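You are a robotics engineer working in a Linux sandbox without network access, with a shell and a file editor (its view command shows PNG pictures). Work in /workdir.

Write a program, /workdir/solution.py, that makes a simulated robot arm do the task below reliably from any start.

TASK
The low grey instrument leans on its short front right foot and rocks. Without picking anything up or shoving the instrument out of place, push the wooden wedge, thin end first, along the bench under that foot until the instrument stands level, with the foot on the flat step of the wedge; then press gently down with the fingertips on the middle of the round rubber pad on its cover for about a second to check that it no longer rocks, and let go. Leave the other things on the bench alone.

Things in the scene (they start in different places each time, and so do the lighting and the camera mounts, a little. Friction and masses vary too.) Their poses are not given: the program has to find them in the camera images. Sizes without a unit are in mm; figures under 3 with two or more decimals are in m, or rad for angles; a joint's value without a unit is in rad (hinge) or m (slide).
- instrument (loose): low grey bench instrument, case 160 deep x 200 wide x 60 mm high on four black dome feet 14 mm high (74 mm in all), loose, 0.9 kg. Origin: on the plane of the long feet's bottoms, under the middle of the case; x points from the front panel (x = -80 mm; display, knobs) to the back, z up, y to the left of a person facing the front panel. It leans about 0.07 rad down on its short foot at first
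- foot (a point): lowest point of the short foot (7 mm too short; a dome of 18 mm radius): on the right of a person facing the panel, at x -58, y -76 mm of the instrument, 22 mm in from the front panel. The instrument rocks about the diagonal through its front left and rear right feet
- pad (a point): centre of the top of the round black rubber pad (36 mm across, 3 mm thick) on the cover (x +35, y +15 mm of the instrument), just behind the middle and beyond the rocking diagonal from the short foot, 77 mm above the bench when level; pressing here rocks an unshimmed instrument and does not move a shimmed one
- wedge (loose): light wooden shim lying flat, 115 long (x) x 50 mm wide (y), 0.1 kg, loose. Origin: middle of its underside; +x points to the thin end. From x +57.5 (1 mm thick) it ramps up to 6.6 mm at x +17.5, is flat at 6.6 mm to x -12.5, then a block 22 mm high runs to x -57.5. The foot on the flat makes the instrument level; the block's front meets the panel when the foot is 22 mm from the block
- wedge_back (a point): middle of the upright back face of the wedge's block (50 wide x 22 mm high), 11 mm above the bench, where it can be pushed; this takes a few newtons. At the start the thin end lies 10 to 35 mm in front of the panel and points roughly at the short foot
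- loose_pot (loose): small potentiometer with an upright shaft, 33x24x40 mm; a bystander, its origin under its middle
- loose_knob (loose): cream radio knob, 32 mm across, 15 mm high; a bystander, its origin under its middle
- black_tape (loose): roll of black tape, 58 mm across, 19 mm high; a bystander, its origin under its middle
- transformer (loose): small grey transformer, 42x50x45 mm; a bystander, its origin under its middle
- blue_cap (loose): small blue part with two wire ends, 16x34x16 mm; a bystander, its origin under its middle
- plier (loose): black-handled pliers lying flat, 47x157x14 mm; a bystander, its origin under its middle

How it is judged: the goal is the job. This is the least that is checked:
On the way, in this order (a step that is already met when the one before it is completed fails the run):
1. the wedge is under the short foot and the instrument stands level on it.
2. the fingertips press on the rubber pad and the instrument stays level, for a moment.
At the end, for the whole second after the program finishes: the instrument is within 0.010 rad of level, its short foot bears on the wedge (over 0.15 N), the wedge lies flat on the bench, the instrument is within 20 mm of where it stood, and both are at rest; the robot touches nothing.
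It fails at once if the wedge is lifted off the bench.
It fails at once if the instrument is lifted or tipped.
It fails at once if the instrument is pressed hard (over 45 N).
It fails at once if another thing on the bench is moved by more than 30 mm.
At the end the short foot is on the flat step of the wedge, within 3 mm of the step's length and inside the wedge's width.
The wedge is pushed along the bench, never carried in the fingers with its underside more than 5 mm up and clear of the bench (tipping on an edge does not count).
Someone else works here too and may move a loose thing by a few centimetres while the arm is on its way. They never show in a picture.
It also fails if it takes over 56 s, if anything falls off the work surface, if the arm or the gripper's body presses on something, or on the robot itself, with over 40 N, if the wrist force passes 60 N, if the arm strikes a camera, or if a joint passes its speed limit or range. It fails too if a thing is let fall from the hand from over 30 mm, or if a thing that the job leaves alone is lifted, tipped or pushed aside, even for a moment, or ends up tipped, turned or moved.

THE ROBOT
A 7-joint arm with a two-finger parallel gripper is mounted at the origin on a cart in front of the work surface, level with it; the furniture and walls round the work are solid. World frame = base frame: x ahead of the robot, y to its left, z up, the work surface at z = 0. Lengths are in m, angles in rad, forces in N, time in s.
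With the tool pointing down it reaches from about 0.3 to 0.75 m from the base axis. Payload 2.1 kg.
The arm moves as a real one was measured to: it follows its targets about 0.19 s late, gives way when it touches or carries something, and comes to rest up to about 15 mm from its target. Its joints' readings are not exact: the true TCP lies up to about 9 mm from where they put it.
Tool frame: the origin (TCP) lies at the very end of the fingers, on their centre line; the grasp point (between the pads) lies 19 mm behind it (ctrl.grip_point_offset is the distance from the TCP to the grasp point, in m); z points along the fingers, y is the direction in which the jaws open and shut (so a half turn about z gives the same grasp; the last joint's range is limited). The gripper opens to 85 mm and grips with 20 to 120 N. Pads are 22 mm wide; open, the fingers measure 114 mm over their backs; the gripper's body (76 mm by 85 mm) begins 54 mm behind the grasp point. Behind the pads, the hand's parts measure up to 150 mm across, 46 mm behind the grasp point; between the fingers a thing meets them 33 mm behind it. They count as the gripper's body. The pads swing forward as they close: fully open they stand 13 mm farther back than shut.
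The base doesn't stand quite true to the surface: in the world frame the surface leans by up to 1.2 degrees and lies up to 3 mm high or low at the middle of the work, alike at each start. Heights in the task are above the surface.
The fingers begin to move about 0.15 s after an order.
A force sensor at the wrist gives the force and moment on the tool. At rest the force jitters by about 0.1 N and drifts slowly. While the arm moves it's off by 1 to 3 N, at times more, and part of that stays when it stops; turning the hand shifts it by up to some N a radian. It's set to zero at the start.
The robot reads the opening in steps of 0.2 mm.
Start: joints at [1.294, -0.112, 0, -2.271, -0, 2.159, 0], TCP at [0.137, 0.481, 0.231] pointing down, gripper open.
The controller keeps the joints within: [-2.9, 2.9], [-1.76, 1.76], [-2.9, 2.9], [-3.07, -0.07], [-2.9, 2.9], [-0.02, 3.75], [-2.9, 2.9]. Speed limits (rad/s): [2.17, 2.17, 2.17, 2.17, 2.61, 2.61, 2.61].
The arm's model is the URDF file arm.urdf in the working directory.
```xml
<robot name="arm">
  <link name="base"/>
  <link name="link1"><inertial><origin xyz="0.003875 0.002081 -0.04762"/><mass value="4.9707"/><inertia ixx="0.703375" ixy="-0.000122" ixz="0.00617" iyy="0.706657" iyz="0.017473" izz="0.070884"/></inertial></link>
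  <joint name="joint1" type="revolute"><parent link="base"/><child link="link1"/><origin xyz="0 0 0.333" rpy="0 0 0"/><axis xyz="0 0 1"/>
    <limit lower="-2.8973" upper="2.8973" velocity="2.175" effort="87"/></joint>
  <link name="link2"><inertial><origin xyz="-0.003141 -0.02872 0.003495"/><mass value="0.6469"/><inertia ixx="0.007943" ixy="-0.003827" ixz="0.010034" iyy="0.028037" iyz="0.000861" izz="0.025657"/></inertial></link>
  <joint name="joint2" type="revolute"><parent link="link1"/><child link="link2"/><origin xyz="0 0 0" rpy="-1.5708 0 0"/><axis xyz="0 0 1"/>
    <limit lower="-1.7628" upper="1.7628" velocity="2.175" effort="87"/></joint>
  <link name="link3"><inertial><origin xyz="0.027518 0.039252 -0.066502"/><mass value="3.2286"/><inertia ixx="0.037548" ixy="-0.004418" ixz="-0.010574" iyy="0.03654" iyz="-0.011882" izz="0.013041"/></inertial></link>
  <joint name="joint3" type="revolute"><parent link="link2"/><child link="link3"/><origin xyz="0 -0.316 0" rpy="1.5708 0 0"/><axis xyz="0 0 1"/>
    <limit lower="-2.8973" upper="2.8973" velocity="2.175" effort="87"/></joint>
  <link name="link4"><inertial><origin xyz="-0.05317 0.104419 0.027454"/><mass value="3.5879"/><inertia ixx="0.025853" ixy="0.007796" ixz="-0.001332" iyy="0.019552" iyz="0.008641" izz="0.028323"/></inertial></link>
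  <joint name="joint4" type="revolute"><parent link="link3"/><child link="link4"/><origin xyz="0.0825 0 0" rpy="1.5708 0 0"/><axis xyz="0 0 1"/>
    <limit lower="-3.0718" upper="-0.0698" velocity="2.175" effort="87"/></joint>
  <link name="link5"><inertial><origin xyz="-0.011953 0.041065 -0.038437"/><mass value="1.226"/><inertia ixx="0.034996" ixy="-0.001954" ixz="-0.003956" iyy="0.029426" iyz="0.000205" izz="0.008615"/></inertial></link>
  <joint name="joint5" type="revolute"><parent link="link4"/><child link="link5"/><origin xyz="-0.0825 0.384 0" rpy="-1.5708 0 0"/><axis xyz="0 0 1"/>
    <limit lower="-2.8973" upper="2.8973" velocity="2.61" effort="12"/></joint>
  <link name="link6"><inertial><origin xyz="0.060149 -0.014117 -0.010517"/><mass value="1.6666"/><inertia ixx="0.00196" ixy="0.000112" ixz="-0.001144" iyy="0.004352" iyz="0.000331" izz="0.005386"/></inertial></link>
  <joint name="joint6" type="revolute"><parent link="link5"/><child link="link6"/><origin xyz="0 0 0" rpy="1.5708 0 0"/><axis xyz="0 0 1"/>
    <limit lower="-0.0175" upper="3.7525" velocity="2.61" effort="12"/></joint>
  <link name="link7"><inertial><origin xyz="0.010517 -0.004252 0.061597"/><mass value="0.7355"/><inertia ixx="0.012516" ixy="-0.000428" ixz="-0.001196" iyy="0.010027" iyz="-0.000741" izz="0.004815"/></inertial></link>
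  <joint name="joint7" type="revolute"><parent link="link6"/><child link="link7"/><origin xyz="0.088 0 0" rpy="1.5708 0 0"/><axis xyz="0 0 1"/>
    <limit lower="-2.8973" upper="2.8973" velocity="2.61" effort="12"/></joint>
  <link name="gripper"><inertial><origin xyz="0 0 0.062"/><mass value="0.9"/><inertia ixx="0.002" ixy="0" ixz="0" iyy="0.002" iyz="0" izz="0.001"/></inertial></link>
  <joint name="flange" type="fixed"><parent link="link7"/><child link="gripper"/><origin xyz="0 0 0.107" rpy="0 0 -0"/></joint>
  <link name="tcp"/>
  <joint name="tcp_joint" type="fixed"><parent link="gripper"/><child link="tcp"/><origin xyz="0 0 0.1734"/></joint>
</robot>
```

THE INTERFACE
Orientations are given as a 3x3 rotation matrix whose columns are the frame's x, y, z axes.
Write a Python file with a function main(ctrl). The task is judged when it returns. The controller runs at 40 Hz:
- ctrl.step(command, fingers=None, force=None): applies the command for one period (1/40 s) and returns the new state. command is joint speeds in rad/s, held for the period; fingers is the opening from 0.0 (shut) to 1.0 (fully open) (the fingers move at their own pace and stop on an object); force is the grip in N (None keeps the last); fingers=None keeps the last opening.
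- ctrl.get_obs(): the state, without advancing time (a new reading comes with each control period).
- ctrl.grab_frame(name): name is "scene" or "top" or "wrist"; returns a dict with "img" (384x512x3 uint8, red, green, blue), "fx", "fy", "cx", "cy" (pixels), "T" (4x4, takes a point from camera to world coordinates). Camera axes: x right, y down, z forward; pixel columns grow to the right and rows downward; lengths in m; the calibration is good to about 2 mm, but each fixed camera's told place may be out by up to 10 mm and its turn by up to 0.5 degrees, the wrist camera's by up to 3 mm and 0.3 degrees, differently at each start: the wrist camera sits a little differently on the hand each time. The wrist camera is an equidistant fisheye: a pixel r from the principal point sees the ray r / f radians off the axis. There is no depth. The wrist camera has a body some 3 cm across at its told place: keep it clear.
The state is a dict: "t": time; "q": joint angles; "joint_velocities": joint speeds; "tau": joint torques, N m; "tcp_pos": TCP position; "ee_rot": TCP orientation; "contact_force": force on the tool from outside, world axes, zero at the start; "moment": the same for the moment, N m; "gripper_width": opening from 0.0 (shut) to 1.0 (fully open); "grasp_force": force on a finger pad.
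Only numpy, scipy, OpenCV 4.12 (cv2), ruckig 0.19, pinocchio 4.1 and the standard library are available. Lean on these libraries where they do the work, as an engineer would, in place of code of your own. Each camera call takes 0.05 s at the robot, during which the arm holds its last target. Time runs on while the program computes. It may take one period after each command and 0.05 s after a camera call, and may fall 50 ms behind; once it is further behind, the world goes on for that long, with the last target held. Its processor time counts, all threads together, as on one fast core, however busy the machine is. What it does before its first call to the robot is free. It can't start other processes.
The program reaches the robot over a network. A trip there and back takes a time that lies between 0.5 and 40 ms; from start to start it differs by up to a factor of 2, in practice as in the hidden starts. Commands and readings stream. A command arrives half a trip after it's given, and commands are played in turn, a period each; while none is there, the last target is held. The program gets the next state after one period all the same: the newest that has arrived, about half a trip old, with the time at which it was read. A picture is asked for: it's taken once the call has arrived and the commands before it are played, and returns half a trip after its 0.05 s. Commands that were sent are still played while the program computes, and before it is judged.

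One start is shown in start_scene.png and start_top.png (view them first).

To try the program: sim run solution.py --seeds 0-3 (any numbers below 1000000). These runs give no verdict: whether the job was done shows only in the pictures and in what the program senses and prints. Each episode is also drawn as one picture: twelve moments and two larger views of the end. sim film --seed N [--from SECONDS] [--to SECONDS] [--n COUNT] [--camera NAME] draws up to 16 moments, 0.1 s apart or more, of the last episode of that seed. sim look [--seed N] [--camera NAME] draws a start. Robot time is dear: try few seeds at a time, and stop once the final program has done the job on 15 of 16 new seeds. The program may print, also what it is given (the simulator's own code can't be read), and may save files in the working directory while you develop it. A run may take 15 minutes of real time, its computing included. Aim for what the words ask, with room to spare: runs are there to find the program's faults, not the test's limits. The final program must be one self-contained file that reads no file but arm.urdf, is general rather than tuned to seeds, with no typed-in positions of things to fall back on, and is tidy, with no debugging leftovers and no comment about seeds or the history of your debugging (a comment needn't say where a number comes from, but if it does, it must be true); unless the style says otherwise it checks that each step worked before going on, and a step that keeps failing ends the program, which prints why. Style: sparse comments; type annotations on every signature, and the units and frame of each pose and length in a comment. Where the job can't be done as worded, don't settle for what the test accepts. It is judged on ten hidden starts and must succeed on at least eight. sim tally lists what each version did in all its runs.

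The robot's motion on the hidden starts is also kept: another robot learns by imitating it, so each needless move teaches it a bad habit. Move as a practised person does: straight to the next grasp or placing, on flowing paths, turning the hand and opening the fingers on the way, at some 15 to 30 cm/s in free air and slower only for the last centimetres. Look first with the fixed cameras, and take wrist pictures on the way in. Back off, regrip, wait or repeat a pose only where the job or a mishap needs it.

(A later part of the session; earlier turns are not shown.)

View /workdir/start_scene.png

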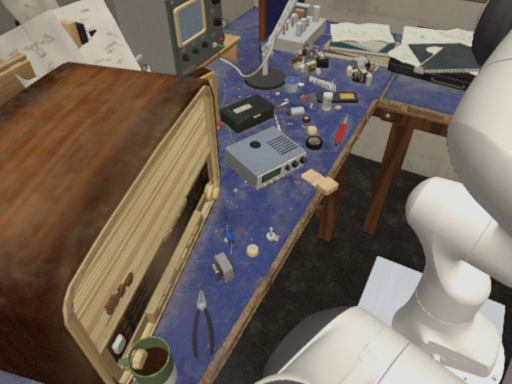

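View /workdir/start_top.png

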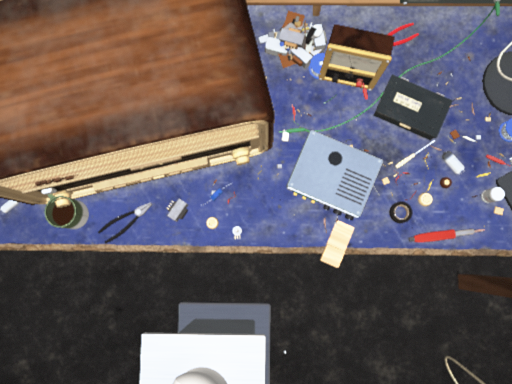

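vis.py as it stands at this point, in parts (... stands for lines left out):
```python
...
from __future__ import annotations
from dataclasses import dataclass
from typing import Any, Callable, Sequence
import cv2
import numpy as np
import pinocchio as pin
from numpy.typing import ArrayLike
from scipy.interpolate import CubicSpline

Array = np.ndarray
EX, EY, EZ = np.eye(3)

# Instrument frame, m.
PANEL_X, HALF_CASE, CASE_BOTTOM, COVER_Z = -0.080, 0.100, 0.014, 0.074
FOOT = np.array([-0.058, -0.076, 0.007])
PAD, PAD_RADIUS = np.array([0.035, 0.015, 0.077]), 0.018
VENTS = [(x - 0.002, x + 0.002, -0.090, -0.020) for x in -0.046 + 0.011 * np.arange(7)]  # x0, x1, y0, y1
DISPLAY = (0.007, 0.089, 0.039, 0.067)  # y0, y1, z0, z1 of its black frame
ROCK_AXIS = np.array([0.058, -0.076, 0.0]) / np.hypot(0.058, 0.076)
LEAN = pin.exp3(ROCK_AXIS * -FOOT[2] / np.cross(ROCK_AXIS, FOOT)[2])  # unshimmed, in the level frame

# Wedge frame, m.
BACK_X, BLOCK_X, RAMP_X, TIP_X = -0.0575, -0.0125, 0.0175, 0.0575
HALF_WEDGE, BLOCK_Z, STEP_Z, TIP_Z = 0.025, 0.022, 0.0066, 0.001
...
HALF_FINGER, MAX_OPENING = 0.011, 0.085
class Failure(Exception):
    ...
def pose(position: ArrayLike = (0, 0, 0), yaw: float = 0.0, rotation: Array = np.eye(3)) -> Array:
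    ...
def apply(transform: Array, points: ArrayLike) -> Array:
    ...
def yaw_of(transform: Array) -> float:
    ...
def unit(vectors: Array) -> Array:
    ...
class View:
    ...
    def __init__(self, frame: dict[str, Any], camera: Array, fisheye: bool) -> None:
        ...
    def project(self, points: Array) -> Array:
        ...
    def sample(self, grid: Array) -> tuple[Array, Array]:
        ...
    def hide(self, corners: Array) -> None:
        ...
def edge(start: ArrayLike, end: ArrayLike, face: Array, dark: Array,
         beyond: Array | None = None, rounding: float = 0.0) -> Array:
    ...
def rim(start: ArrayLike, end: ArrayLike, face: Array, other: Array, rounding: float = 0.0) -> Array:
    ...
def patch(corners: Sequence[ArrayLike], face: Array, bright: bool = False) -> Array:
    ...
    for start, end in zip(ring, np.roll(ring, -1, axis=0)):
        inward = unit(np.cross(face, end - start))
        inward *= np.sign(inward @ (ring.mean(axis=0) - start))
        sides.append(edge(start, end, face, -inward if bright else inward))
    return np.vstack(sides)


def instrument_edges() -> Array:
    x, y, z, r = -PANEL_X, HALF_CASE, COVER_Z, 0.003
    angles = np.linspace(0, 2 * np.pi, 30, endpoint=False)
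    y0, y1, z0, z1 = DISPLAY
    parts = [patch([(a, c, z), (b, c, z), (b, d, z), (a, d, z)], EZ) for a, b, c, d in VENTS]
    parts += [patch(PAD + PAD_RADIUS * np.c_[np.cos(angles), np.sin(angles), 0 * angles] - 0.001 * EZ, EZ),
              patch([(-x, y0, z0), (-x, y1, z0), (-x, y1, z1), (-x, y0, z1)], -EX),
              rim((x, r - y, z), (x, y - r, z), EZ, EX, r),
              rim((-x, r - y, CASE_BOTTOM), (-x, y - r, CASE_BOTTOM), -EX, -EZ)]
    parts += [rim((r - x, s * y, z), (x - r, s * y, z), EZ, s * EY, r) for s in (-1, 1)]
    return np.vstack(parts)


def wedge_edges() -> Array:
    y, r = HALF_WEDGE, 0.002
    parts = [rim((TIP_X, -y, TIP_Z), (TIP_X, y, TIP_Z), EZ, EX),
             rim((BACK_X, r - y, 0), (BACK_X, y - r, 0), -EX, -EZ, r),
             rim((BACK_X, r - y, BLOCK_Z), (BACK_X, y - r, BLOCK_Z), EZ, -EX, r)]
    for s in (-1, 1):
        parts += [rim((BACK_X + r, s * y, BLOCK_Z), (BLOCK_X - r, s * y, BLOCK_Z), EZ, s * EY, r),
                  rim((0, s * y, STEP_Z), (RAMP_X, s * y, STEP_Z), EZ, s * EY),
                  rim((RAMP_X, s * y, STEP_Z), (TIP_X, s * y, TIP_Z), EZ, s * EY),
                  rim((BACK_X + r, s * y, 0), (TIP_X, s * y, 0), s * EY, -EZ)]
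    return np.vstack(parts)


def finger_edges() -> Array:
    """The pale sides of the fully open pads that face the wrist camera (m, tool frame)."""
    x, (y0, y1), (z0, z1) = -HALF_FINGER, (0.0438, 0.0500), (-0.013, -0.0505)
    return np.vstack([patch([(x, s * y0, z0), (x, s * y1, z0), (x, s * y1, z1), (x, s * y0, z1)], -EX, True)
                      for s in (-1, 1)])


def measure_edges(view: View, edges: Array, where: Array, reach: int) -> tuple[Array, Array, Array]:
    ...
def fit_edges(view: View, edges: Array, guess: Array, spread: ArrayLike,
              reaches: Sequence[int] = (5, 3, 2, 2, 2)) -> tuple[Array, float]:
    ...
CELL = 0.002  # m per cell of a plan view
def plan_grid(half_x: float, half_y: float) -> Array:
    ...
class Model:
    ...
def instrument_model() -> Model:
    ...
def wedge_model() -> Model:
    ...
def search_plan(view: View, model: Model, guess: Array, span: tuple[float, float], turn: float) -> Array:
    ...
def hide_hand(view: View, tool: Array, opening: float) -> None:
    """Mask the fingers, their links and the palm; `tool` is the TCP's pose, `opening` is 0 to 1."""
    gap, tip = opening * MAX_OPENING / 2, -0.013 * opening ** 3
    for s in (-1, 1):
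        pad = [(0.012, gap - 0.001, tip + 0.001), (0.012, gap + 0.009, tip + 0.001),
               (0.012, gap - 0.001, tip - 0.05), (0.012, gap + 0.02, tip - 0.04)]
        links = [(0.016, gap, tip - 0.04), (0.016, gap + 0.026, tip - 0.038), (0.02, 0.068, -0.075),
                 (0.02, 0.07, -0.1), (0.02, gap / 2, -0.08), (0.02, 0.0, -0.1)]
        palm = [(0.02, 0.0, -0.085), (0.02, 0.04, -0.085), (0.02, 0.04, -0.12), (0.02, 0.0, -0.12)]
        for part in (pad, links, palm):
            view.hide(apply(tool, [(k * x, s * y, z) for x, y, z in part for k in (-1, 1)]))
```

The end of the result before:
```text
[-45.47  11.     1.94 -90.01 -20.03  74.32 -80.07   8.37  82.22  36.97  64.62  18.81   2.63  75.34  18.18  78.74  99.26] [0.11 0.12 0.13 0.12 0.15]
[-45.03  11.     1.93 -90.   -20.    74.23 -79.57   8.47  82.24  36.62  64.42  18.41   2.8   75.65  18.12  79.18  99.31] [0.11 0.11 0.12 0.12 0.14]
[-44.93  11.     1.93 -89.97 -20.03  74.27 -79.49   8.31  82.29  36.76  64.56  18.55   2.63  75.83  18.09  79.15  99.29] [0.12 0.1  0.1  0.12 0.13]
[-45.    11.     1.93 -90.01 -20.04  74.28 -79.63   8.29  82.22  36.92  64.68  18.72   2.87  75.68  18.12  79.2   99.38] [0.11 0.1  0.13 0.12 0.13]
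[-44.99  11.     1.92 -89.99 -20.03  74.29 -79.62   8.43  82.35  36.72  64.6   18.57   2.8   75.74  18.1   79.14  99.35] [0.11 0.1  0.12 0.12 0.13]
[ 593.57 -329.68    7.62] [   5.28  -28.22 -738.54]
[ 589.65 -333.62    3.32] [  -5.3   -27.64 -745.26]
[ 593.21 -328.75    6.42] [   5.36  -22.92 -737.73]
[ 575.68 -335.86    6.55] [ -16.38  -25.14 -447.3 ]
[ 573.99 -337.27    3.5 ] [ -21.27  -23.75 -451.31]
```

```bash
cd /workdir; python - <<'E'
import re
s=open('vis.py').read()
s=s.replace("for x in -0.046 + 0.011","for x in -0.045 + 0.011")
s=s.replace("DISPLAY = (0.007, 0.089, 0.039, 0.067)","DISPLAY = (0.0084, 0.0824, 0.0362, 0.0642)")
s=s.replace("PANEL_X, HALF_CASE, CASE_BOTTOM, COVER_Z = -0.080, 0.100, 0.014, 0.074","PANEL_X, HALF_CASE, CASE_BOTTOM, COVER_Z = -0.080, 0.100, 0.014, 0.074\nFACEPLATE_BOTTOM = 0.018")
a=s.index("def instrument_edges");b=s.index("def wedge_edges")
s=s[:a]+'''def instrument_edges() -> Array:
    x, y, z, r = -PANEL_X - 0.0007, HALF_CASE - 0.0006, COVER_Z, 0.003  # the shaded rim looks narrower
    angles = np.linspace(0, 2 * np.pi, 30, endpoint=False)
    y0, y1, z0, z1 = DISPLAY
    parts = [patch(np.array([(a, c, z), (b, c, z), (b, d, z), (a, d, z)]) + 0.0003 * EZ, EZ) for a, b, c, d in VENTS]
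    parts += [patch(PAD + PAD_RADIUS * np.c_[np.cos(angles), np.sin(angles), 0 * angles] - 0.0012 * EZ, EZ),
              patch([(PANEL_X, y0, z0), (PANEL_X, y1, z0), (PANEL_X, y1, z1), (PANEL_X, y0, z1)], -EX),
              rim((x, r - y, z), (x, y - r, z), EZ, EX, r),
              edge((PANEL_X, r - y, FACEPLATE_BOTTOM), (PANEL_X, y - r, FACEPLATE_BOTTOM), -EX, -EZ)]
    parts += [rim((r - x, s * y, z), (x - r, s * y, z), EZ, s * EY, r) for s in (-1, 1)]
    return np.vstack(parts)


'''+s[b:]
s=s.replace("-HALF_FINGER, (0.0438, 0.0500), (-0.013, -0.0505)","-0.0119, (0.04365, 0.04875), (-0.0174, -0.0531)")
s=s.replace("(0.016, gap + 0.026, tip - 0.038), (0.02, 0.068, -0.075),","(0.016, gap + 0.024, tip - 0.04), (0.018, 0.064, -0.082),")
open('vis.py','w').write(s)
E
cat > rest.py <<'E'


def hide_instrument(view: View, instrument: Array) -> None:
    """Mask the case and its knobs."""
    for front, bottom, top in ((PANEL_X, CASE_BOTTOM, COVER_Z), (PANEL_X - 0.016, 0.03, 0.062)):
        view.hide(apply(instrument, [(x, y, z) for x in (front, 0) for y in (-HALF_CASE, HALF_CASE)
                                     for z in (bottom, top)]))


def upright(where: Array, up: Array) -> Array:
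    """The pose turned by the least angle that brings its z axis onto `up`."""
    result = where.copy()
    result[:3, :3] = pin.Quaternion.FromTwoVectors(where[:3, 2].copy(), up.copy()).matrix() @ where[:3, :3]
    return result


class Scene:
    """Where the instrument and the wedge are believed to be, and the cameras that tell."""

    def __init__(self, ctrl: Any) -> None:
        self.ctrl = ctrl
        self.instrument_model, self.wedge_model = instrument_model(), wedge_model()
        self.instrument, self.wedge = np.eye(4), np.eye(4)
        self.up = EZ  # the bench's normal
        self.mount = np.eye(4)  # wrist camera in the tool frame
        self.told_mount = np.eye(4)

    @property
    def level(self) -> Array:
        """The pose that the instrument has when it stands level."""
        return upright(self.instrument, self.up)

    @property
    def lean(self) -> float:
        return float(np.arccos(min(1.0, self.instrument[:3, 2] @ self.up)))

    @property
    def foot(self) -> Array:
        """The short foot in the wedge frame, m."""
        return apply(np.linalg.inv(self.wedge) @ self.level, FOOT)

    def calibrate_wrist(self) -> None:
        """Find how the wrist camera sits on the hand from the open fingers; the arm must be still."""
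        state, frame = self.ctrl.get_obs(), self.ctrl.grab_frame("wrist")
        self.mount = self.told_mount = np.linalg.inv(pose(state["tcp_pos"], rotation=state["ee_rot"])) @ frame["T"]
        view = View(frame, self.told_mount, fisheye=True)
        hand, share = fit_edges(view, finger_edges(), np.eye(4), [0.003] * 6, (9, 7, 5, 3, 2, 2))
        print("mount", hand[:3, 3].round(4), share)  # DEV
        if share > 0.7 and np.linalg.norm(hand[:3, 3]) < 0.006:
            self.mount = np.linalg.inv(hand) @ self.told_mount

    def survey(self) -> bool:
        """Find both things, anywhere in reach, with the top camera."""
        frame = self.ctrl.grab_frame("top")
        view = View(frame, frame["T"], fisheye=False)
        guess = search_plan(view, self.instrument_model, pose(REACH_MIDDLE), REACH_SPAN, 1.4)
        self.instrument, share = fit_edges(view, self.instrument_model.edges, guess @ pose(rotation=LEAN),
                                           (0.01, 0.01, 0.002, 0.005, 0.005, 0.1), (2, 2, 1, 1))
        self.wedge = self.level @ pose((PANEL_X - 0.022 - TIP_X, FOOT[1], 0))
        print("top", share)  # DEV
        return share > MATCHED and self.find_wedge(view, (3, 2, 2))

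    def wrist_view(self) -> View:
        frame = self.ctrl.grab_frame("wrist")
        tool = frame["T"] @ np.linalg.inv(self.told_mount)
        view = View(frame, tool @ self.mount, fisheye=True)
        hide_hand(view, tool, self.ctrl.get_obs()["gripper_width"])
        return view

    def find_instrument(self, view: View) -> bool:
        guess = search_plan(view, self.instrument_model, self.instrument, (0.06, 0.06), 0.35)
        found, share = fit_edges(view, self.instrument_model.edges, guess,
                                 (0.01, 0.01, 0.01, 0.03, 0.03, 0.1), (8, 5, 3, 2, 2, 2))
        dev("inst", found, share, self)  # DEV
        if share > MATCHED:
            self.instrument = found
        return share > MATCHED

    def find_wedge(self, view: View, reaches: Sequence[int] = (9, 5, 3, 2, 2)) -> bool:
        hide_instrument(view, self.instrument)
        near = np.linalg.inv(self.level) @ self.wedge
        guess = self.level @ pose((near[0, 3], near[1, 3], 0), yaw_of(near))
        guess = search_plan(view, self.wedge_model, guess, (0.07, 0.07), 0.56)
        found, share = fit_edges(view, self.wedge_model.edges, guess, (0.01, 0.01, 0.001, 0.003, 0.003, 0.1), reaches)
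        dev("wedge", found, share, self)  # DEV
        if share > MATCHED:
            self.wedge = found
        return share > MATCHED


MATCHED = 0.6
REACH_MIDDLE, REACH_SPAN = (0.55, 0.0, 0.0), (0.2, 0.55)


def dev(name, found, share, scene):  # DEV
    r = np.linalg.inv(scene.level) @ found  # DEV
    print(f"{scene.ctrl.get_obs()['t']:.2f}", name, (found[:3, 3] * 1e3).round(1), (pin.rpy.matrixToRpy(found[:3, :3].copy()) * 1e3).round(), round(share, 2), "rel", (r[:3, 3] * 1e3).round(1), round(yaw_of(r), 3))  # DEV


# ---------------------------------------------------------------- motion
# A hand pose is (x, y, z, heading, tilt): the TCP in the world frame in m, the direction of the
# tool's x axis about the vertical in rad, and how far the fingers slant that way in rad.

PERIOD = 1 / 40
LAG = np.linspace(0.08, 0.34, 9)  # the arm is at about the mean of its targets of these times ago


def hand_rotation(hand: Array) -> Array:
    return pin.exp3(EZ * hand[3]) @ pin.exp3(-EY * hand[4]) @ np.diag([1.0, -1.0, -1.0])


def hand_at(frame: Array, point: ArrayLike, tilt: float) -> Array:
    """Hand pose at a point (m) of `frame`, heading along its x axis."""
    return np.r_[apply(frame, point), yaw_of(frame), tilt]


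class Arm:
    """Streams hand poses to the robot and trims away what friction and load leave of the error."""

    def __init__(self, ctrl: Any) -> None:
        self.ctrl = ctrl
        self.model = pin.buildModelFromUrdf("arm.urdf")
        self.data, self.tcp = self.model.createData(), self.model.getFrameId("tcp")
        self.state = ctrl.get_obs()
        self.target = np.array(self.state["q"])
        self.hand = np.r_[self.state["tcp_pos"], yaw_of(self.state["ee_rot"]), 0.0]
        self.velocity = np.zeros(5)
        self.times, self.history = [self.state["t"]], [self.hand]
        self.trim, self.error = np.zeros(6), np.zeros(6)  # m and rad, world axes
        self.fingers = 1.0

    @property
    def position(self) -> Array:
        return np.asarray(self.state["tcp_pos"])

    @property
    def force(self) -> Array:
        return np.asarray(self.state["contact_force"])

    def joints_for(self, position: Array, rotation: Array) -> Array:
        q = self.target.copy()
        for _ in range(2):
            jacobian = pin.computeFrameJacobian(self.model, self.data, q, self.tcp, pin.LOCAL_WORLD_ALIGNED)
            now = pin.updateFramePlacement(self.model, self.data, self.tcp)
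            miss = np.r_[position - now.translation, pin.log3(rotation @ now.rotation.T)]
            posture = -0.02 * q * (0, 0, 1, 0, 1, 0, 0)  # elbow and wrist stay near the arm's plane
            q += posture + jacobian.T @ np.linalg.solve(jacobian @ jacobian.T + 1e-4 * np.eye(6),
                                                        miss - jacobian @ posture)
        return np.clip(q, self.model.lowerPositionLimit + 0.05, self.model.upperPositionLimit - 0.05)

    def step(self, hand: Array, yielding: bool = False) -> None:
        """Head for a hand pose for one period; a yielding hand's height is not corrected."""
        now = self.state["t"]
        recent = np.array(self.history[-20:])
        due = np.array([np.interp(now - LAG, self.times[-20:], column).mean() for column in recent.T])
        error = np.r_[due[:3] - self.position, pin.log3(hand_rotation(due) @ self.state["ee_rot"].T)]
        error /= 1 + (np.linalg.norm(hand[:3] - due[:3]) / 0.025) ** 2  # LAG is too crude at speed
        if yielding:
            error[2] = 0.0
        self.error += 0.4 * (error - self.error)
        self.trim = np.clip(self.trim + 3.0 * PERIOD * error, -TRIM_LIMIT, TRIM_LIMIT)
        extra = self.trim + 0.5 * self.error
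        speeds = (self.joints_for(hand[:3] + extra[:3], pin.exp3(extra[3:]) @ hand_rotation(hand)) - self.target) / PERIOD
        speeds /= max(1.0, np.max(np.abs(speeds) / (0.7 * self.model.velocityLimit)))
        self.target += speeds * PERIOD
        self.velocity, self.hand = (hand - self.hand) / PERIOD, hand
        self.times.append(now)
        self.history.append(hand)
        self.state = self.ctrl.step(speeds, fingers=self.fingers, force=20.0)
        LOG.append((hand, due, self.trim.copy(), self.state))  # DEV
        if np.linalg.norm(self.force) > 25:
            raise Failure("the hand has run into something")

    def sweep(self, stops: Sequence[tuple[float, Array]], legs: int | None = None,
              final_velocity: ArrayLike = (0, 0, 0)) -> None:
        """Flow through (duration, hand pose) stops, or only the first `legs` of them; m/s, world."""
        times = np.cumsum([0.0] + [round(duration / PERIOD) * PERIOD for duration, _ in stops])
        path = CubicSpline(times, [self.hand] + [hand for _, hand in stops],
                           bc_type=((1, self.velocity), (1, np.r_[final_velocity, 0, 0])))
        for hand in path(np.arange(PERIOD, times[legs or -1] + PERIOD / 2, PERIOD)):
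            self.step(hand)


TRIM_LIMIT = np.array([0.015, 0.015, 0.015, 0.06, 0.06, 0.06])
LOG = []  # DEV


# ---------------------------------------------------------------- the job

PUSH_OPENING, PUSH_TILT, PUSH_SPEED = 0.3, 0.08, 0.045
CONTACT = np.array([BACK_X - HALF_FINGER, 0.0, 0.010])  # TCP when it pushes, wedge frame
RUN_UP = 0.012
PANEL_GAP = 0.003


def approach_stops(wedge: Array) -> list[tuple[float, Array]]:
    """From the far look, by the near look, down to just behind the wedge."""
    return [(0.9, hand_at(wedge, (-0.050, 0.010, 0.195), 0.35)),
            (0.85, hand_at(wedge, (-0.080, 0.0, 0.075), 0.18)),
            (0.55, hand_at(wedge, CONTACT + (-0.024, 0.0, 0.014), PUSH_TILT + 0.01)),
            (0.5, hand_at(wedge, CONTACT - RUN_UP * EX, PUSH_TILT))]


def swing_stops(start: Array, end: Array) -> list[tuple[float, Array]]:
    """An arc about the base, from rest, that ends at the hand pose `end`."""
    radius, bearing = (np.array([f(h[1], h[0]) for h in (start, end)]) for f in (np.hypot, np.arctan2))
    duration = 0.7 + np.ptp(bearing) * radius.mean() / 0.31
    stops = []
    for share, time in ((0.13, 0.2), (0.5, 0.27), (0.87, 0.29)):
        hand = start + share * (end - start)
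        r, b = radius[0] + share * (radius[1] - radius[0]), bearing[0] + share * (bearing[1] - bearing[0])
        r -= 0.05 * np.sin(np.pi * share)
        hand[:3] = r * np.cos(b), r * np.sin(b), start[2]
        stops.append((time * duration, hand))
    return stops + [(0.24 * duration, end)]


def plan_push(scene: Scene) -> Array:
    """Rows of (x, y, yaw) of the wedge in the level instrument's frame (m, rad), evenly spaced.

    Two fingertips steer the wedge like a barrow: its step moves along its heading. The least
    bent such path is taken that ends square to the panel with the foot near the centre line.
    """
    start = np.linalg.inv(scene.level) @ scene.wedge
    x0, y0, yaw0 = start[0, 3], start[1, 3], yaw_of(start)
    count = 30
    x = np.linspace(x0, PANEL_X - PANEL_GAP - BLOCK_X, count + 1)
    integral = np.tri(count + 1, count, -1) * (x[1] - x[0])
    drift = integral @ integral[1:]
    straight = y0 + np.tan(yaw0) * (x - x0)
    rows = np.vstack([np.eye(count) / (4.0 * np.sqrt(count)), integral[-1] / 0.03, drift[-1] / 0.006])
    wanted = np.r_[np.zeros(count), -np.tan(yaw0) / 0.03, (FOOT[1] - straight[-1]) / 0.006]
    bend = np.linalg.lstsq(rows, wanted, rcond=None)[0]
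    path = np.c_[x, straight + drift @ bend, np.arctan(np.tan(yaw0) + integral @ bend)]
    print("plan", path[0].round(4), path[-1].round(4), "bend", np.abs(bend).max().round(1))  # DEV
    return path


def push(arm: Arm, scene: Scene) -> None:
    path = plan_push(scene)
    hands = np.array([hand_at(scene.level @ pose((x, y, 0), yaw), CONTACT, PUSH_TILT) for x, y, yaw in path])
    hands[:, 2] += (scene.wedge[2, 3] - (scene.level @ pose((*path[0, :2], 0)))[2, 3])
    ahead = scene.level[:3, 0]
    knots = np.vstack([arm.hand, hands])
    left = (hands[-1, :3] - knots[:, :3]) @ ahead
    remaining = left[0]
    for _ in range(round(6.0 / PERIOD)):
        remaining -= PERIOD * np.clip(4.0 * remaining, 0.008, PUSH_SPEED)
        arm.step(np.array([np.interp(-remaining, -left, column) for column in knots.T]))
        short = (hands[-1, :3] - arm.position) @ ahead
        PUSHLOG.append((arm.state["t"], short, -arm.force @ ahead, arm.force[2]))  # DEV
        if short < 0.0007 or -arm.force @ ahead > 8.0:
            break
    scene.wedge = scene.level @ pose((*path[-1, :2], 0), path[-1, 2])


PUSHLOG = []  # DEV
PRESS_FORCE = 8.0


def pad_stops(level: Array) -> list[tuple[float, Array]]:
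    """By the look at the shimmed instrument to just above the pad."""
    return [(0.6, hand_at(level, (-0.040, -0.030, 0.135), 0.03)),
            (0.55, hand_at(level, PAD + (-0.010, -0.005, 0.040), 0.0)),
            (0.5, hand_at(level, PAD + 0.008 * EZ, 0.0))]


def press(arm: Arm, scene: Scene) -> None:
    baseline = arm.force[2]
    held = 0.0
    for _ in range(round(4.0 / PERIOD)):
        load = arm.force[2] - baseline
        speed = np.clip(0.003 * (PRESS_FORCE - load), -0.02, 0.02)
        arm.step(arm.hand - (0, 0, speed * PERIOD, 0, 0), yielding=True)
        held += PERIOD * (load > 0.6 * PRESS_FORCE)
        if held > 1.0:
            break
    view = scene.wrist_view()
    found, share = fit_edges(view, scene.instrument_model.edges, scene.instrument, (0.01, 0.01, 0.01, 0.03, 0.03, 0.1), (8, 5, 3, 2, 2, 2))
    dev("press", found, share, scene)
    arm.sweep([(0.9, arm.hand + (0, 0, 0.07, 0, 0))])


def main(ctrl: Any) -> None:
    cv2.setNumThreads(1)
    scene = Scene(ctrl)
    arm = Arm(ctrl)
    scene.calibrate_wrist()
    assert scene.survey()
    stops = approach_stops(scene.wedge)
    swing = swing_stops(arm.hand, stops[0][1])
    arm.sweep(swing + stops[1:], legs=len(swing))
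    view = scene.wrist_view()
    assert scene.find_instrument(view)
    scene.up = scene.instrument[:3, :3] @ LEAN[2]
    assert scene.find_wedge(view)
    arm.sweep(approach_stops(scene.wedge)[1:], legs=1)
    arm.fingers = PUSH_OPENING
    before = scene.wedge
    assert scene.find_wedge(scene.wrist_view())
    drift = scene.wedge[:3, 3] - before[:3, 3]
    if np.linalg.norm(drift) < 0.006:
        scene.instrument = pose(drift) @ scene.instrument
    arm.sweep(approach_stops(scene.wedge)[2:], final_velocity=PUSH_SPEED * scene.wedge[:3, 0])
    push(arm, scene)
    arm.velocity *= 0
    arm.sweep([(0.35, hand_at(scene.wedge, CONTACT + (-0.014, 0, 0.003), PUSH_TILT)),
               (0.6, hand_at(scene.wedge, CONTACT + (-0.004, 0.005, 0.078), PUSH_TILT))] + pad_stops(scene.level), legs=2)
    arm.fingers = 0.0
    arm.sweep(pad_stops(scene.level), legs=1)
    view = scene.wrist_view()
    scene.instrument = scene.level
    assert scene.find_instrument(view)
    scene.find_wedge(view)
    print("foot", scene.foot, scene.lean)
    arm.sweep(pad_stops(scene.level)[1:], final_velocity=-0.02 * EZ)
    press(arm, scene)
E
cat > wrap.py <<'E'

_main=main
class _Rec:
    def __init__(s,c): s.c=c;s.frames=[];s.steps=[]
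    def get_obs(s): return s.c.get_obs()
    def step(s,*a,**k):
        o=s.c.step(*a,**k);s.steps.append((a[0],o));return o
    def grab_frame(s,n):
        f=s.c.grab_frame(n);s.frames.append((n,s.c.get_obs(),f));return f
def main(ctrl):
    import pickle,os
    r=_Rec(ctrl)
    try:_main(r)
    finally:
        n=f'data/r_{int(abs([f for f in r.frames if f[0]=="top"][0][2]["T"][0,3])*1e6)}.pkl';print(n)
        pickle.dump((r.frames,r.steps,globals().get('LOG'),globals().get('PUSHLOG')),open(n,'wb'))
E
cat vis.py rest.py wrap.py > dev.py; sim run dev.py --seeds 2
```

```text
seed 2: stopped at 9.97 s: the program stopped with an error, or used up its computing time (9.97 s, 0.2 s of it while the program computed)
  peaks (forces smoothed over 0.04 s; joint_speed as a share of its limit): {'wrist_N': 2.63, 'joint_speed': 0.42}
  printed:
    Traceback (most recent call last):
      File "/workdir/dev.py", line 587, in main
        try:_main(r)
            ~~~~~^^^
      File "/workdir/dev.py", line 570, in main
        assert scene.find_instrument(view)
               ~~~~~~~~~~~~~~~~~~~~~^^^^^^
    AssertionError
    mount [ 0.0021 -0.0005 -0.0002] 0.9285714285714286
    top 0.8944444444444445
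    0.35 wedge [ 430.4 -263.4    0.9] [   0.   -0. -957.] 0.91 rel [-157.6  -66.2    0. ] -0.21
    3.88 inst [ 593.  -329.4    5.9] [  52.  -87. -743.] 0.96 rel [ 6.4 -4.2  5. ] 0.004
    3.88 wedge [ 431.5 -271.9    1.8] [  12.  -25. -969.] 0.98 rel [-157.9  -66.6    0.5] -0.228
    4.82 wedge [ 430.2 -269.8    1.5] [  12.  -25. -963.] 0.98 rel [-160.4  -65.9    0.4] -0.222
    plan [-0.1579 -0.0666 -0.222 ] [-0.0705 -0.0761 -0.0016] bend 2.7
    9.96 inst [ 588.2 -330.4    2.4] [  31.  -51. -798.] 0.33 rel [-0.5 -4.7 -3.2] -0.057
    data/r_327545.pkl
seed 2 drawn, picture: /workdir/pics/film_5_2.png
1 run
```

View /workdir/pics/film_5_2.png

```bash
cd /workdir; cat > show.py <<'E'
import sys,pickle,cv2,numpy as np
np.set_printoptions(precision=1,suppress=True,linewidth=170)
F,St,L,P=pickle.load(open(sys.argv[1],'rb'))
I=[f['img'][...,::-1] for n,o,f in F[2:]]
while len(I)%3:I.append(0*I[0])
cv2.imwrite('m.png',np.vstack([np.hstack(I[i:i+3]) for i in range(0,len(I),3)]))
if len(sys.argv)>2:
  for h,d,tr,o in L[::int(sys.argv[2])]: print(f"{o['t']:.2f}",h[:3]*1e3,(o['tcp_pos']-d[:3])*1e3,tr*1e3,o['contact_force'],np.round(o['q'],1))
print(np.array(P)[::2]*[1,1e3,1,1])
E
python show.py data/r_327545.pkl 5
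```

View /workdir/m.png

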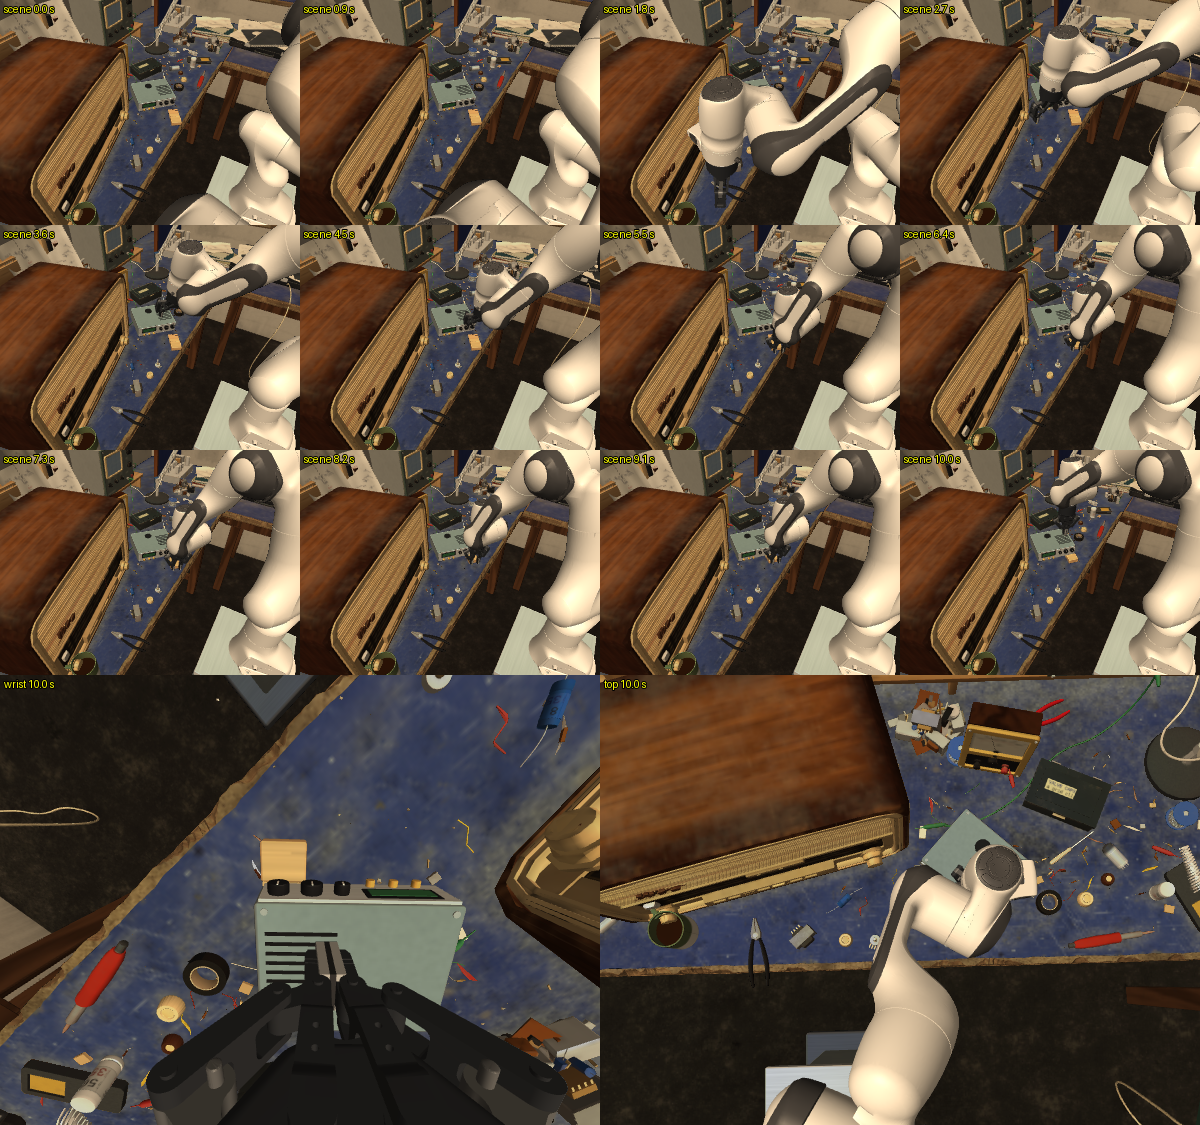

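```text
0.38 [136.9 481.1 231.5] [ 0. -0. -0.] [ 0.  0.  0. -0.  0.  0.] [ 0.2  0.1 -0.1] [ 1.3 -0.1 -0.  -2.3 -0.   2.2 -0. ]
0.50 [142.7 478.1 231.5] [-0.6  0.3  0. ] [ 0.2 -0.1  0.  -0.2  0.1 -0.4] [-0.1 -0.  -0.1] [ 1.3 -0.1 -0.  -2.3 -0.   2.2  0. ]
0.62 [155.6 470.9 231.6] [-1.8  1.2  0. ] [ 0.6 -0.3  0.  -0.2  0.  -1.6] [-0.8  0.6  0.1] [ 1.3 -0.1 -0.  -2.3  0.   2.2  0. ]
0.75 [174.  459.5 231.6] [-2.3  2.9 -0.5] [ 1.3 -0.8  0.   0.2 -0.2 -3.8] [-0.8 -0.1 -0.2] [ 1.3 -0.1 -0.  -2.3  0.   2.2  0. ]
0.88 [196.4 444.  231.6] [-0.9  4.2 -2.4] [ 1.8 -1.4  0.2  1.3 -0.8 -6.3] [1.  0.1 0.6] [ 1.3 -0.1 -0.  -2.3  0.   2.2  0. ]
1.00 [221.2 424.4 231.6] [ 2.   5.5 -4.2] [ 2.1 -2.   0.4  2.7 -1.7 -8.5] [-0.3  1.3  1.2] [ 1.2 -0.1 -0.  -2.3 -0.   2.2  0. ]
1.12 [247.  400.9 231.5] [ 4.2  6.2 -4.7] [  2.3  -2.6   0.7   3.9  -2.8 -10.3] [-0.1  0.5  0.5] [ 1.2 -0.1 -0.1 -2.3 -0.   2.2  0. ]
1.25 [272.8 373.8 231.4] [ 5.9  6.2 -4.2] [  2.3  -3.2   1.    4.9  -4.  -11.8] [-0.3 -0.4 -1.1] [ 1.2 -0.2 -0.1 -2.4 -0.   2.2  0.1]
1.38 [298.1 343.6 231.3] [ 7.2  5.5 -3.5] [  2.2  -3.8   1.2   5.6  -5.3 -13.2] [-0.3 -1.2 -1.7] [ 1.1 -0.2 -0.1 -2.4 -0.   2.2  0.1]
1.50 [322.4 310.6 231.3] [ 8.2  4.4 -3. ] [  2.1  -4.3   1.3   6.2  -6.4 -14.5] [ 1.1 -0.9 -1.4] [ 1.  -0.2 -0.1 -2.4 -0.   2.2  0.1]
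1.62 [345.2 275.5 231.2] [ 8.8  3.  -2.8] [  1.9  -4.7   1.5   6.8  -7.4 -15.8] [ 0.9 -0.4 -1.5] [ 1.  -0.3 -0.1 -2.5 -0.1  2.3  0.2]
1.75 [366.1 238.7 231.3] [ 9.   1.5 -2.6] [  1.8  -5.1   1.6   7.2  -8.4 -17. ] [-0.1 -1.3 -0.5] [ 0.9 -0.3 -0.2 -2.5 -0.1  2.3  0.2]
1.88 [384.6 200.6 231.4] [ 8.8  0.1 -2.4] [  1.6  -5.4   1.7   7.6  -9.5 -18.3] [-0.2 -0.8  1.5] [ 0.8 -0.4 -0.2 -2.5 -0.1  2.3  0.2]
2.00 [400.1 161.9 231.6] [ 8.3 -1.2 -2.2] [  1.4  -5.7   1.8   7.8 -10.5 -19.5] [-2.3  1.6 -0.6] [ 0.7 -0.4 -0.2 -2.6 -0.1  2.3  0.3]
2.12 [412.4 122.9 231.9] [ 7.7 -2.2 -2. ] [  1.2  -6.    1.9   7.9 -11.6 -20.8] [-0.6  0.7 -0.6] [ 0.6 -0.4 -0.2 -2.6 -0.1  2.3  0.3]
2.25 [421.7  84.1 232.2] [ 7.  -3.  -1.8] [  1.   -6.2   2.    7.9 -12.6 -22. ] [-1.5 -1.2  0.3] [ 0.5 -0.4 -0.2 -2.6 -0.2  2.4  0.4]
2.38 [428.5  45.9 232.6] [ 6.4 -3.8 -1.7] [  0.8  -6.4   2.    7.7 -13.7 -23.2] [-1.6  0.  -0.1] [ 0.4 -0.4 -0.2 -2.6 -0.2  2.4  0.4]
2.50 [432.9   8.9 232.8] [ 5.7 -4.8 -1.6] [  0.6  -6.6   2.1   7.2 -14.8 -24.5] [-0.3 -0.5 -0.1] [ 0.4 -0.5 -0.2 -2.7 -0.2  2.4  0.4]
2.62 [435.3 -26.5 232.8] [ 5.  -5.8 -1.5] [  0.3  -6.7   2.2   6.5 -15.9 -25.6] [-0.5 -0.8  0.1] [ 0.3 -0.5 -0.2 -2.7 -0.2  2.4  0.5]
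2.75 [436.  -59.8 232.6] [ 4.1 -6.3 -1.2] [  0.1  -6.8   2.3   5.5 -16.9 -26.7] [-0.5  1.  -2. ] [ 0.2 -0.5 -0.2 -2.7 -0.2  2.4  0.5]
2.88 [435.3 -90.6 232.2] [ 2.9 -6.3 -0.5] [ -0.1  -6.8   2.4   4.3 -17.8 -27.8] [-1.3  0.4 -0.6] [ 0.1 -0.5 -0.2 -2.7 -0.2  2.4  0.6]
3.00 [ 433.6 -118.5  231.3] [ 1.1 -6.   1.1] [ -0.2  -6.8   2.3   2.8 -18.6 -28.7] [ 0.1 -0.9  0.5] [ 0.  -0.5 -0.1 -2.7 -0.3  2.5  0.6]
3.12 [ 431.  -143.1  230. ] [-0.7 -5.8  2.9] [ -0.3  -6.8   2.2   1.  -19.  -29.5] [-0.5 -0.6  0. ] [-0.1 -0.5 -0.1 -2.7 -0.3  2.5  0.6]
3.25 [ 427.9 -164.2  227.7] [-2.  -5.5  4.1] [ -0.2  -6.8   1.8  -1.1 -19.  -30.1] [-1.5 -0.6  0.2] [-0.1 -0.5 -0.1 -2.7 -0.3  2.5  0.7]
3.38 [ 424.2 -182.   224. ] [-2.4 -5.2  4.2] [  0.   -6.7   1.2  -3.3 -18.6 -30.3] [-1.4 -0.8  1.5] [-0.2 -0.4 -0.1 -2.7 -0.3  2.5  0.7]
3.50 [ 420.1 -196.4  218.6] [-2.2 -4.9  3.6] [  0.3  -6.6   0.6  -5.5 -18.  -30. ] [-0.7  0.1  0.6] [-0.3 -0.4 -0.1 -2.7 -0.3  2.5  0.7]
3.62 [ 415.9 -207.3  211. ] [-1.7 -4.6  2.8] [  0.5  -6.3  -0.2  -7.5 -17.2 -29. ] [-1.  -1.6  0.1] [-0.3 -0.4 -0.  -2.7 -0.3  2.6  0.8]
3.75 [ 411.5 -214.8  200.8] [-1.3 -4.4  2.1] [  0.6  -5.9  -0.9  -9.1 -16.4 -27.4] [-1.   0.1  1. ] [-0.4 -0.4 -0.  -2.7 -0.3  2.6  0.8]
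3.96 [ 407.3 -219.1  187.7] [-1.1 -3.9  0.9] [  0.7  -5.3  -1.7 -10.  -15.5 -24.9] [-0.3 -0.2 -0.3] [-0.5 -0.3  0.  -2.7 -0.4  2.6  0.8]
4.08 [ 403.1 -220.8  171.9] [-0.6 -3.   0.9] [  0.8  -4.7  -2.3 -10.2 -14.9 -22. ] [-0.  -1.   0.1] [-0.5 -0.3  0.  -2.7 -0.4  2.7  0.8]
4.21 [ 399.1 -220.2  153.9] [-0.3 -2.3  1.3] [  0.8  -4.2  -2.9 -10.  -14.2 -20. ] [-0.8  0.7  0.9] [-0.5 -0.3  0.  -2.7 -0.4  2.7  0.8]
4.33 [ 395.2 -218.   134.7] [-0.9 -2.1  2. ] [  0.7  -3.9  -3.6  -9.3 -13.4 -18.6] [0.5 0.1 0. ] [-0.5 -0.3  0.  -2.7 -0.4  2.7  0.8]
4.46 [ 391.5 -214.5  115.1] [-2.  -2.5  2.1] [  0.8  -3.6  -4.4  -8.  -12.6 -17.2] [-1.4  0.7  0.6] [-0.5 -0.2  0.  -2.7 -0.4  2.7  0.8]
4.58 [ 388.1 -210.3   95.9] [-2.7 -2.6  1.6] [  1.   -3.2  -5.2  -6.3 -11.8 -15.6] [-1.  -0.2  0.2] [-0.5 -0.2  0.  -2.8 -0.4  2.8  0.8]
4.71 [ 385.  -205.8   78.1] [-2.7 -2.5  0.9] [  1.3  -2.7  -5.9  -4.2 -11.  -13.7] [-0.5 -1.5  1.5] [-0.5 -0.1  0.  -2.8 -0.4  2.8  0.8]
4.92 [ 382.2 -201.6   62.1] [-3.5 -0.3 -2. ] [  1.8  -2.3  -6.4  -0.5 -10.4 -10.7] [-0.8 -0.8 -1.6] [-0.5 -0.1  0.  -2.8 -0.4  2.9  0.8]
5.04 [ 379.8 -198.    48.5] [-4.4  0.6 -2.8] [  2.6  -2.2  -6.4   3.1 -10.1  -7.2] [-2.  -0.  -0.6] [-0.5 -0.   0.  -2.8 -0.3  2.9  0.8]
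5.17 [ 378.  -195.3   37.1] [-5.4  0.5 -3.1] [ 3.5 -2.2 -6.2  5.5 -9.9 -4.2] [-1.2 -0.6 -0.5] [-0.5  0.   0.  -2.8 -0.3  2.9  0.8]
5.29 [ 377.  -193.8   27.8] [-5.3 -0.7 -1.5] [ 4.7 -2.1 -6.2  7.  -9.6 -1.7] [-1.   0.5 -0.7] [-0.5  0.   0.  -2.7 -0.3  2.9  0.7]
5.42 [ 376.9 -193.6   20.5] [-4.4 -1.3 -1.1] [ 6.  -1.7 -6.5  8.3 -9.3  0.6] [-1.7  0.7  0. ] [-0.5  0.1  0.  -2.7 -0.2  2.9  0.7]
5.54 [ 377.8 -194.8   15.1] [-2.7 -0.4 -1.7] [ 7.1 -1.3 -6.6  8.9 -9.1  2.4] [-1.9 -0.1  0.4] [-0.5  0.1  0.  -2.7 -0.2  2.9  0.7]
5.67 [ 379.6 -197.3   11.5] [-0.6  1.5 -2.6] [ 7.7 -1.4 -6.4  8.4 -9.4  3.3] [-0.4 -0.3 -0.8] [-0.5  0.1  0.  -2.7 -0.2  2.9  0.7]
5.79 [ 382.2 -200.9    9.7] [ 0.8  2.5 -3.3] [ 7.7 -2.2 -5.7  6.8 -9.9  3.5] [-0.4  0.6 -0.4] [-0.5  0.2  0.  -2.7 -0.2  2.9  0.7]
5.92 [ 385.3 -205.4    9.5] [ 1.   1.7 -3.4] [  7.5  -3.2  -4.8   5.  -10.5   3.4] [-1.  -0.5  0. ] [-0.5  0.2  0.  -2.7 -0.2  2.9  0.6]
6.04 [ 388.6 -210.2    9.7] [ 0.7 -0.1 -2.8] [  7.5  -3.8  -3.8   3.5 -11.    3.5] [-1.1  0.8  0.2] [-0.5  0.2  0.  -2.7 -0.2  2.9  0.6]
6.17 [ 391.7 -215.1    9.9] [ 1.2 -1.6 -1.6] [  7.4  -3.9  -3.1   2.9 -10.6   3.8] [-0.8 -0.1  0.3] [-0.5  0.2  0.  -2.7 -0.2  2.9  0.6]
6.29 [ 394.3 -220.6   10. ] [ 2.2 -1.8 -0.5] [ 7.1 -3.6 -2.7  3.3 -8.2  4.4] [-1.1 -0.1 -0.6] [-0.5  0.2  0.  -2.6 -0.2  2.9  0.6]
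6.42 [ 397.  -225.9   10.1] [ 2.6 -0.6 -0.5] [ 6.5 -3.5 -2.5  4.4 -4.3  5.3] [-1.1  0.2 -0.1] [-0.5  0.2  0.  -2.6 -0.1  2.9  0.6]
6.54 [ 399.8 -231.2   10.3] [ 2.5  0.8 -0.6] [ 5.8 -3.8 -2.3  5.7 -0.2  6. ] [-0.   0.1  0.2] [-0.5  0.2  0.  -2.6 -0.1  2.9  0.6]
6.67 [ 402.7 -236.5   10.4] [ 2.1  1.5 -0.6] [ 5.3 -4.5 -2.1  6.8  2.6  6.6] [-1.5 -0.2 -0.9] [-0.5  0.2 -0.  -2.6 -0.1  2.9  0.5]
6.79 [ 405.6 -241.6   10.6] [ 2.1  1.3 -0.5] [ 4.8 -5.3 -2.   7.8  4.   6.9] [ 0.   0.9 -0.4] [-0.5  0.2 -0.  -2.6 -0.1  2.9  0.5]
6.92 [ 408.5 -246.7   10.7] [ 1.7 -0.  -0.4] [ 4.3 -6.  -1.8  8.6  4.5  6.9] [-0.8  0.   0.7] [-0.5  0.2 -0.  -2.6 -0.1  2.9  0.5]
7.04 [ 411.5 -251.7   10.8] [ 0.8 -1.6 -0.4] [ 4.1 -6.1 -1.7  9.5  4.9  7. ] [-1.3  1.6  0.2] [-0.5  0.3 -0.  -2.5 -0.1  2.9  0.4]
7.17 [ 414.6 -256.7   11. ] [-1.2 -0.9 -0.4] [ 4.3 -5.9 -1.6 10.3  4.5  7.1] [-1.4  1.6  0.6] [-0.5  0.3 -0.  -2.5 -0.1  2.9  0.4]
7.29 [ 417.8 -261.6   11.1] [-2.3  0.  -0.5] [ 5.  -6.1 -1.4 10.6  3.1  7.3] [-2.4  0.9  0.8] [-0.5  0.3 -0.  -2.5 -0.1  2.9  0.4]
7.42 [ 421.  -266.4   11.3] [-2.2 -0.1 -0.5] [ 6.  -6.4 -1.2 10.8  1.5  7.5] [-1.7  0.7 -0.3] [-0.6  0.3 -0.  -2.5 -0.1  2.9  0.4]
7.54 [ 424.2 -271.2   11.4] [-1.4 -0.9 -0.6] [ 6.8 -6.6 -1.  11.3  0.1  7.9] [-1.9  1.2 -0.2] [-0.6  0.3 -0.  -2.5 -0.1  2.8  0.3]
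7.67 [ 427.5 -275.9   11.6] [-0.6 -1.6 -0.6] [ 7.4 -6.5 -0.9 11.9 -0.9  8.1] [-1.3  1.  -0.2] [-0.6  0.3 -0.  -2.5 -0.1  2.8  0.3]
7.79 [ 430.9 -280.5   11.7] [-0.  -1.8 -0.6] [ 7.7 -6.3 -0.6 12.5 -1.7  8.4] [-2.4  1.4 -0.4] [-0.6  0.3  0.  -2.4 -0.1  2.8  0.3]
7.92 [ 433.6 -284.2   11.8] [ 0.2 -1.6 -0.6] [ 7.9 -6.  -0.4 13.  -2.4  8.5] [-2.1  0.4 -0.3] [-0.6  0.3  0.  -2.4 -0.1  2.8  0.3]
8.04 [ 435.3 -286.3   11.9] [ 0.5 -1.5 -0.7] [ 8.  -5.8 -0.2 13.4 -3.1  8.5] [-1.8  1.4 -0.4] [-0.6  0.3  0.  -2.4 -0.1  2.8  0.2]
8.17 [ 436.2 -287.5   11.9] [ 1.  -1.8 -0.7] [ 7.9 -5.4  0.1 13.8 -3.6  8.1] [-1.4 -0.  -0.4] [-0.6  0.3  0.  -2.4 -0.1  2.8  0.2]
8.29 [ 436.9 -288.4   11.9] [ 1.4 -2.  -0.7] [ 7.6 -4.8  0.4 14.3 -3.8  7.5] [-2.   0.8 -0.4] [-0.6  0.3  0.  -2.4 -0.1  2.8  0.2]
8.42 [ 435.8 -287.4   11.4] [ 1.4 -1.5 -0.7] [ 7.1 -4.2  0.6 14.6 -3.9  6.7] [-1.5  0.4 -0.5] [-0.6  0.3  0.  -2.4 -0.   2.8  0.2]
8.54 [ 432.  -283.9   10.9] [ 1.6 -1.5 -0.5] [ 6.5 -3.7  0.8 14.7 -4.   6. ] [-1.6  0.5 -0.3] [-0.6  0.3  0.  -2.4 -0.   2.8  0.2]
8.67 [ 427.2 -279.8   14.1] [ 3.5 -3.2 -0.1] [ 5.7 -3.   0.9 14.7 -4.1  5.6] [-1.4  0.1  0.1] [-0.6  0.3  0.  -2.4 -0.   2.8  0.2]
8.79 [ 423.2 -276.8   23.5] [ 6.8 -5.9 -1.8] [ 4.  -1.5  1.1 14.5 -4.2  5.4] [-0.1 -0.6  0.6] [-0.6  0.3  0.  -2.4 -0.   2.8  0.2]
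8.92 [ 421.3 -275.3   38.2] [ 8.1 -6.5 -7.7] [ 2.   0.2  2.3 13.8 -4.9  5.2] [-0.5 -0.3 -1.1] [-0.6  0.3  0.  -2.4 -0.   2.8  0.2]
9.04 [ 422.5 -275.7   56. ] [  8.2  -6.4 -12.2] [ 0.3  1.6  4.6 12.8 -5.9  5.1] [-0.8 -0.3 -0.8] [-0.6  0.3  0.  -2.4 -0.   2.8  0.2]
9.17 [ 427.9 -278.2   74.8] [  7.   -6.  -11.8] [-0.9  2.5  7.  12.4 -6.1  4.9] [-0.5 -1.4 -1.8] [-0.6  0.3  0.  -2.4 -0.   2.8  0.2]
9.29 [ 438.7 -283.    92.8] [ 4.8 -5.5 -6.9] [-1.7  3.3  8.9 12.3 -6.2  4.9] [ 0.2 -0.4 -0. ] [-0.6  0.2  0.  -2.4 -0.   2.7  0.2]
9.42 [ 455.1 -290.   108.3] [-0.7 -2.8 -1.4] [-1.9  3.8  9.9 12.6 -6.   5.1] [-1.8  0.6  0.5] [-0.6  0.2  0.  -2.4 -0.   2.7  0.2]
9.54 [ 476.  -298.6  120.9] [-6.   0.1  3.7] [-1.3  3.9 10.2 13.2 -5.6  5.1] [-0.5 -0.4 -1.1] [-0.6  0.1  0.  -2.4 -0.   2.6  0.2]
9.67 [ 499.7 -307.7  130.5] [-9.6  2.5  8.2] [-0.3  3.6  9.9 14.2 -5.   5.1] [-0.4  0.6  0.2] [-0.6  0.1  0.  -2.3 -0.   2.5  0.2]
9.79 [ 524.2 -316.1  137. ] [-12.5   4.4  13.8] [ 1.1  3.2  9.2 15.3 -4.2  4.8] [-1.4 -1.2  0.1] [-0.6  0.1  0.  -2.2 -0.   2.5  0.2]
[[  5.9 104.8  -0.2   0.1]
 [  5.9 102.9   0.7  -0.3]
 [  6.  100.8   0.7  -0.4]
 [  6.   98.3   1.3   0.2]
 [  6.1  95.6   1.   -0. ]
 [  6.1  92.9   0.8  -0.2]
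 [  6.2  90.2   0.7   0.1]
 [  6.2  87.4   0.4   0. ]
 [  6.3  85.    0.8  -0.6]
 [  6.3  82.8   1.3  -0.5]
 [  6.4  80.8   1.1  -1. ]
 [  6.4  78.9   1.2   0.7]
 [  6.5  77.1   1.    0.9]
 [  6.5  75.3   0.1   0.2]
 [  6.6  73.4   0.7  -0.5]
 [  6.6  71.5   1.2  -0.8]
 [  6.7  69.3   0.8  -1.2]
 [  6.7  67.1   0.1  -0.6]
 [  6.8  64.7   0.6  -0.4]
 [  6.8  62.3   0.3   0.2]
 [  6.9  59.7   0.3   0.7]
 [  6.9  57.2   0.6   0.2]
 [  7.   54.7   0.1  -0.1]
 [  7.   52.4   2.    0.2]
 [  7.1  50.8   2.8   2.2]
 [  7.1  49.4   1.2   0.4]
 [  7.2  48.    2.2   0.8]
 [  7.2  46.3   2.    0.6]
 [  7.3  44.5   2.3   0.8]
 [  7.3  42.4   3.3  -0.2]
 [  7.4  40.    2.8  -0.4]
 [  7.4  37.4   1.8   0.1]
 [  7.5  34.7   1.9  -0.2]
 [  7.5  32.    2.2  -0.2]
 [  7.6  29.3   1.5   0.7]
 [  7.6  26.6   1.6   0. ]
 [  7.7  24.    2.   -0.6]
 [  7.7  21.5   1.9  -0.8]
 [  7.8  19.1   2.7  -0.4]
 [  7.8  16.8   1.9  -1.1]
 [  7.9  14.6   1.7  -0.3]
 [  7.9  12.4   2.1  -0.7]
 [  8.   10.3   2.7  -0.2]
 [  8.    8.3   2.2  -0.4]
 [  8.1   6.3   2.    0.6]
 [  8.1   4.6   1.7  -0.1]
 [  8.2   3.1   1.1  -0.2]
 [  8.2   1.9   1.8  -0.6]
 [  8.3   1.    2.   -0.4]]
```

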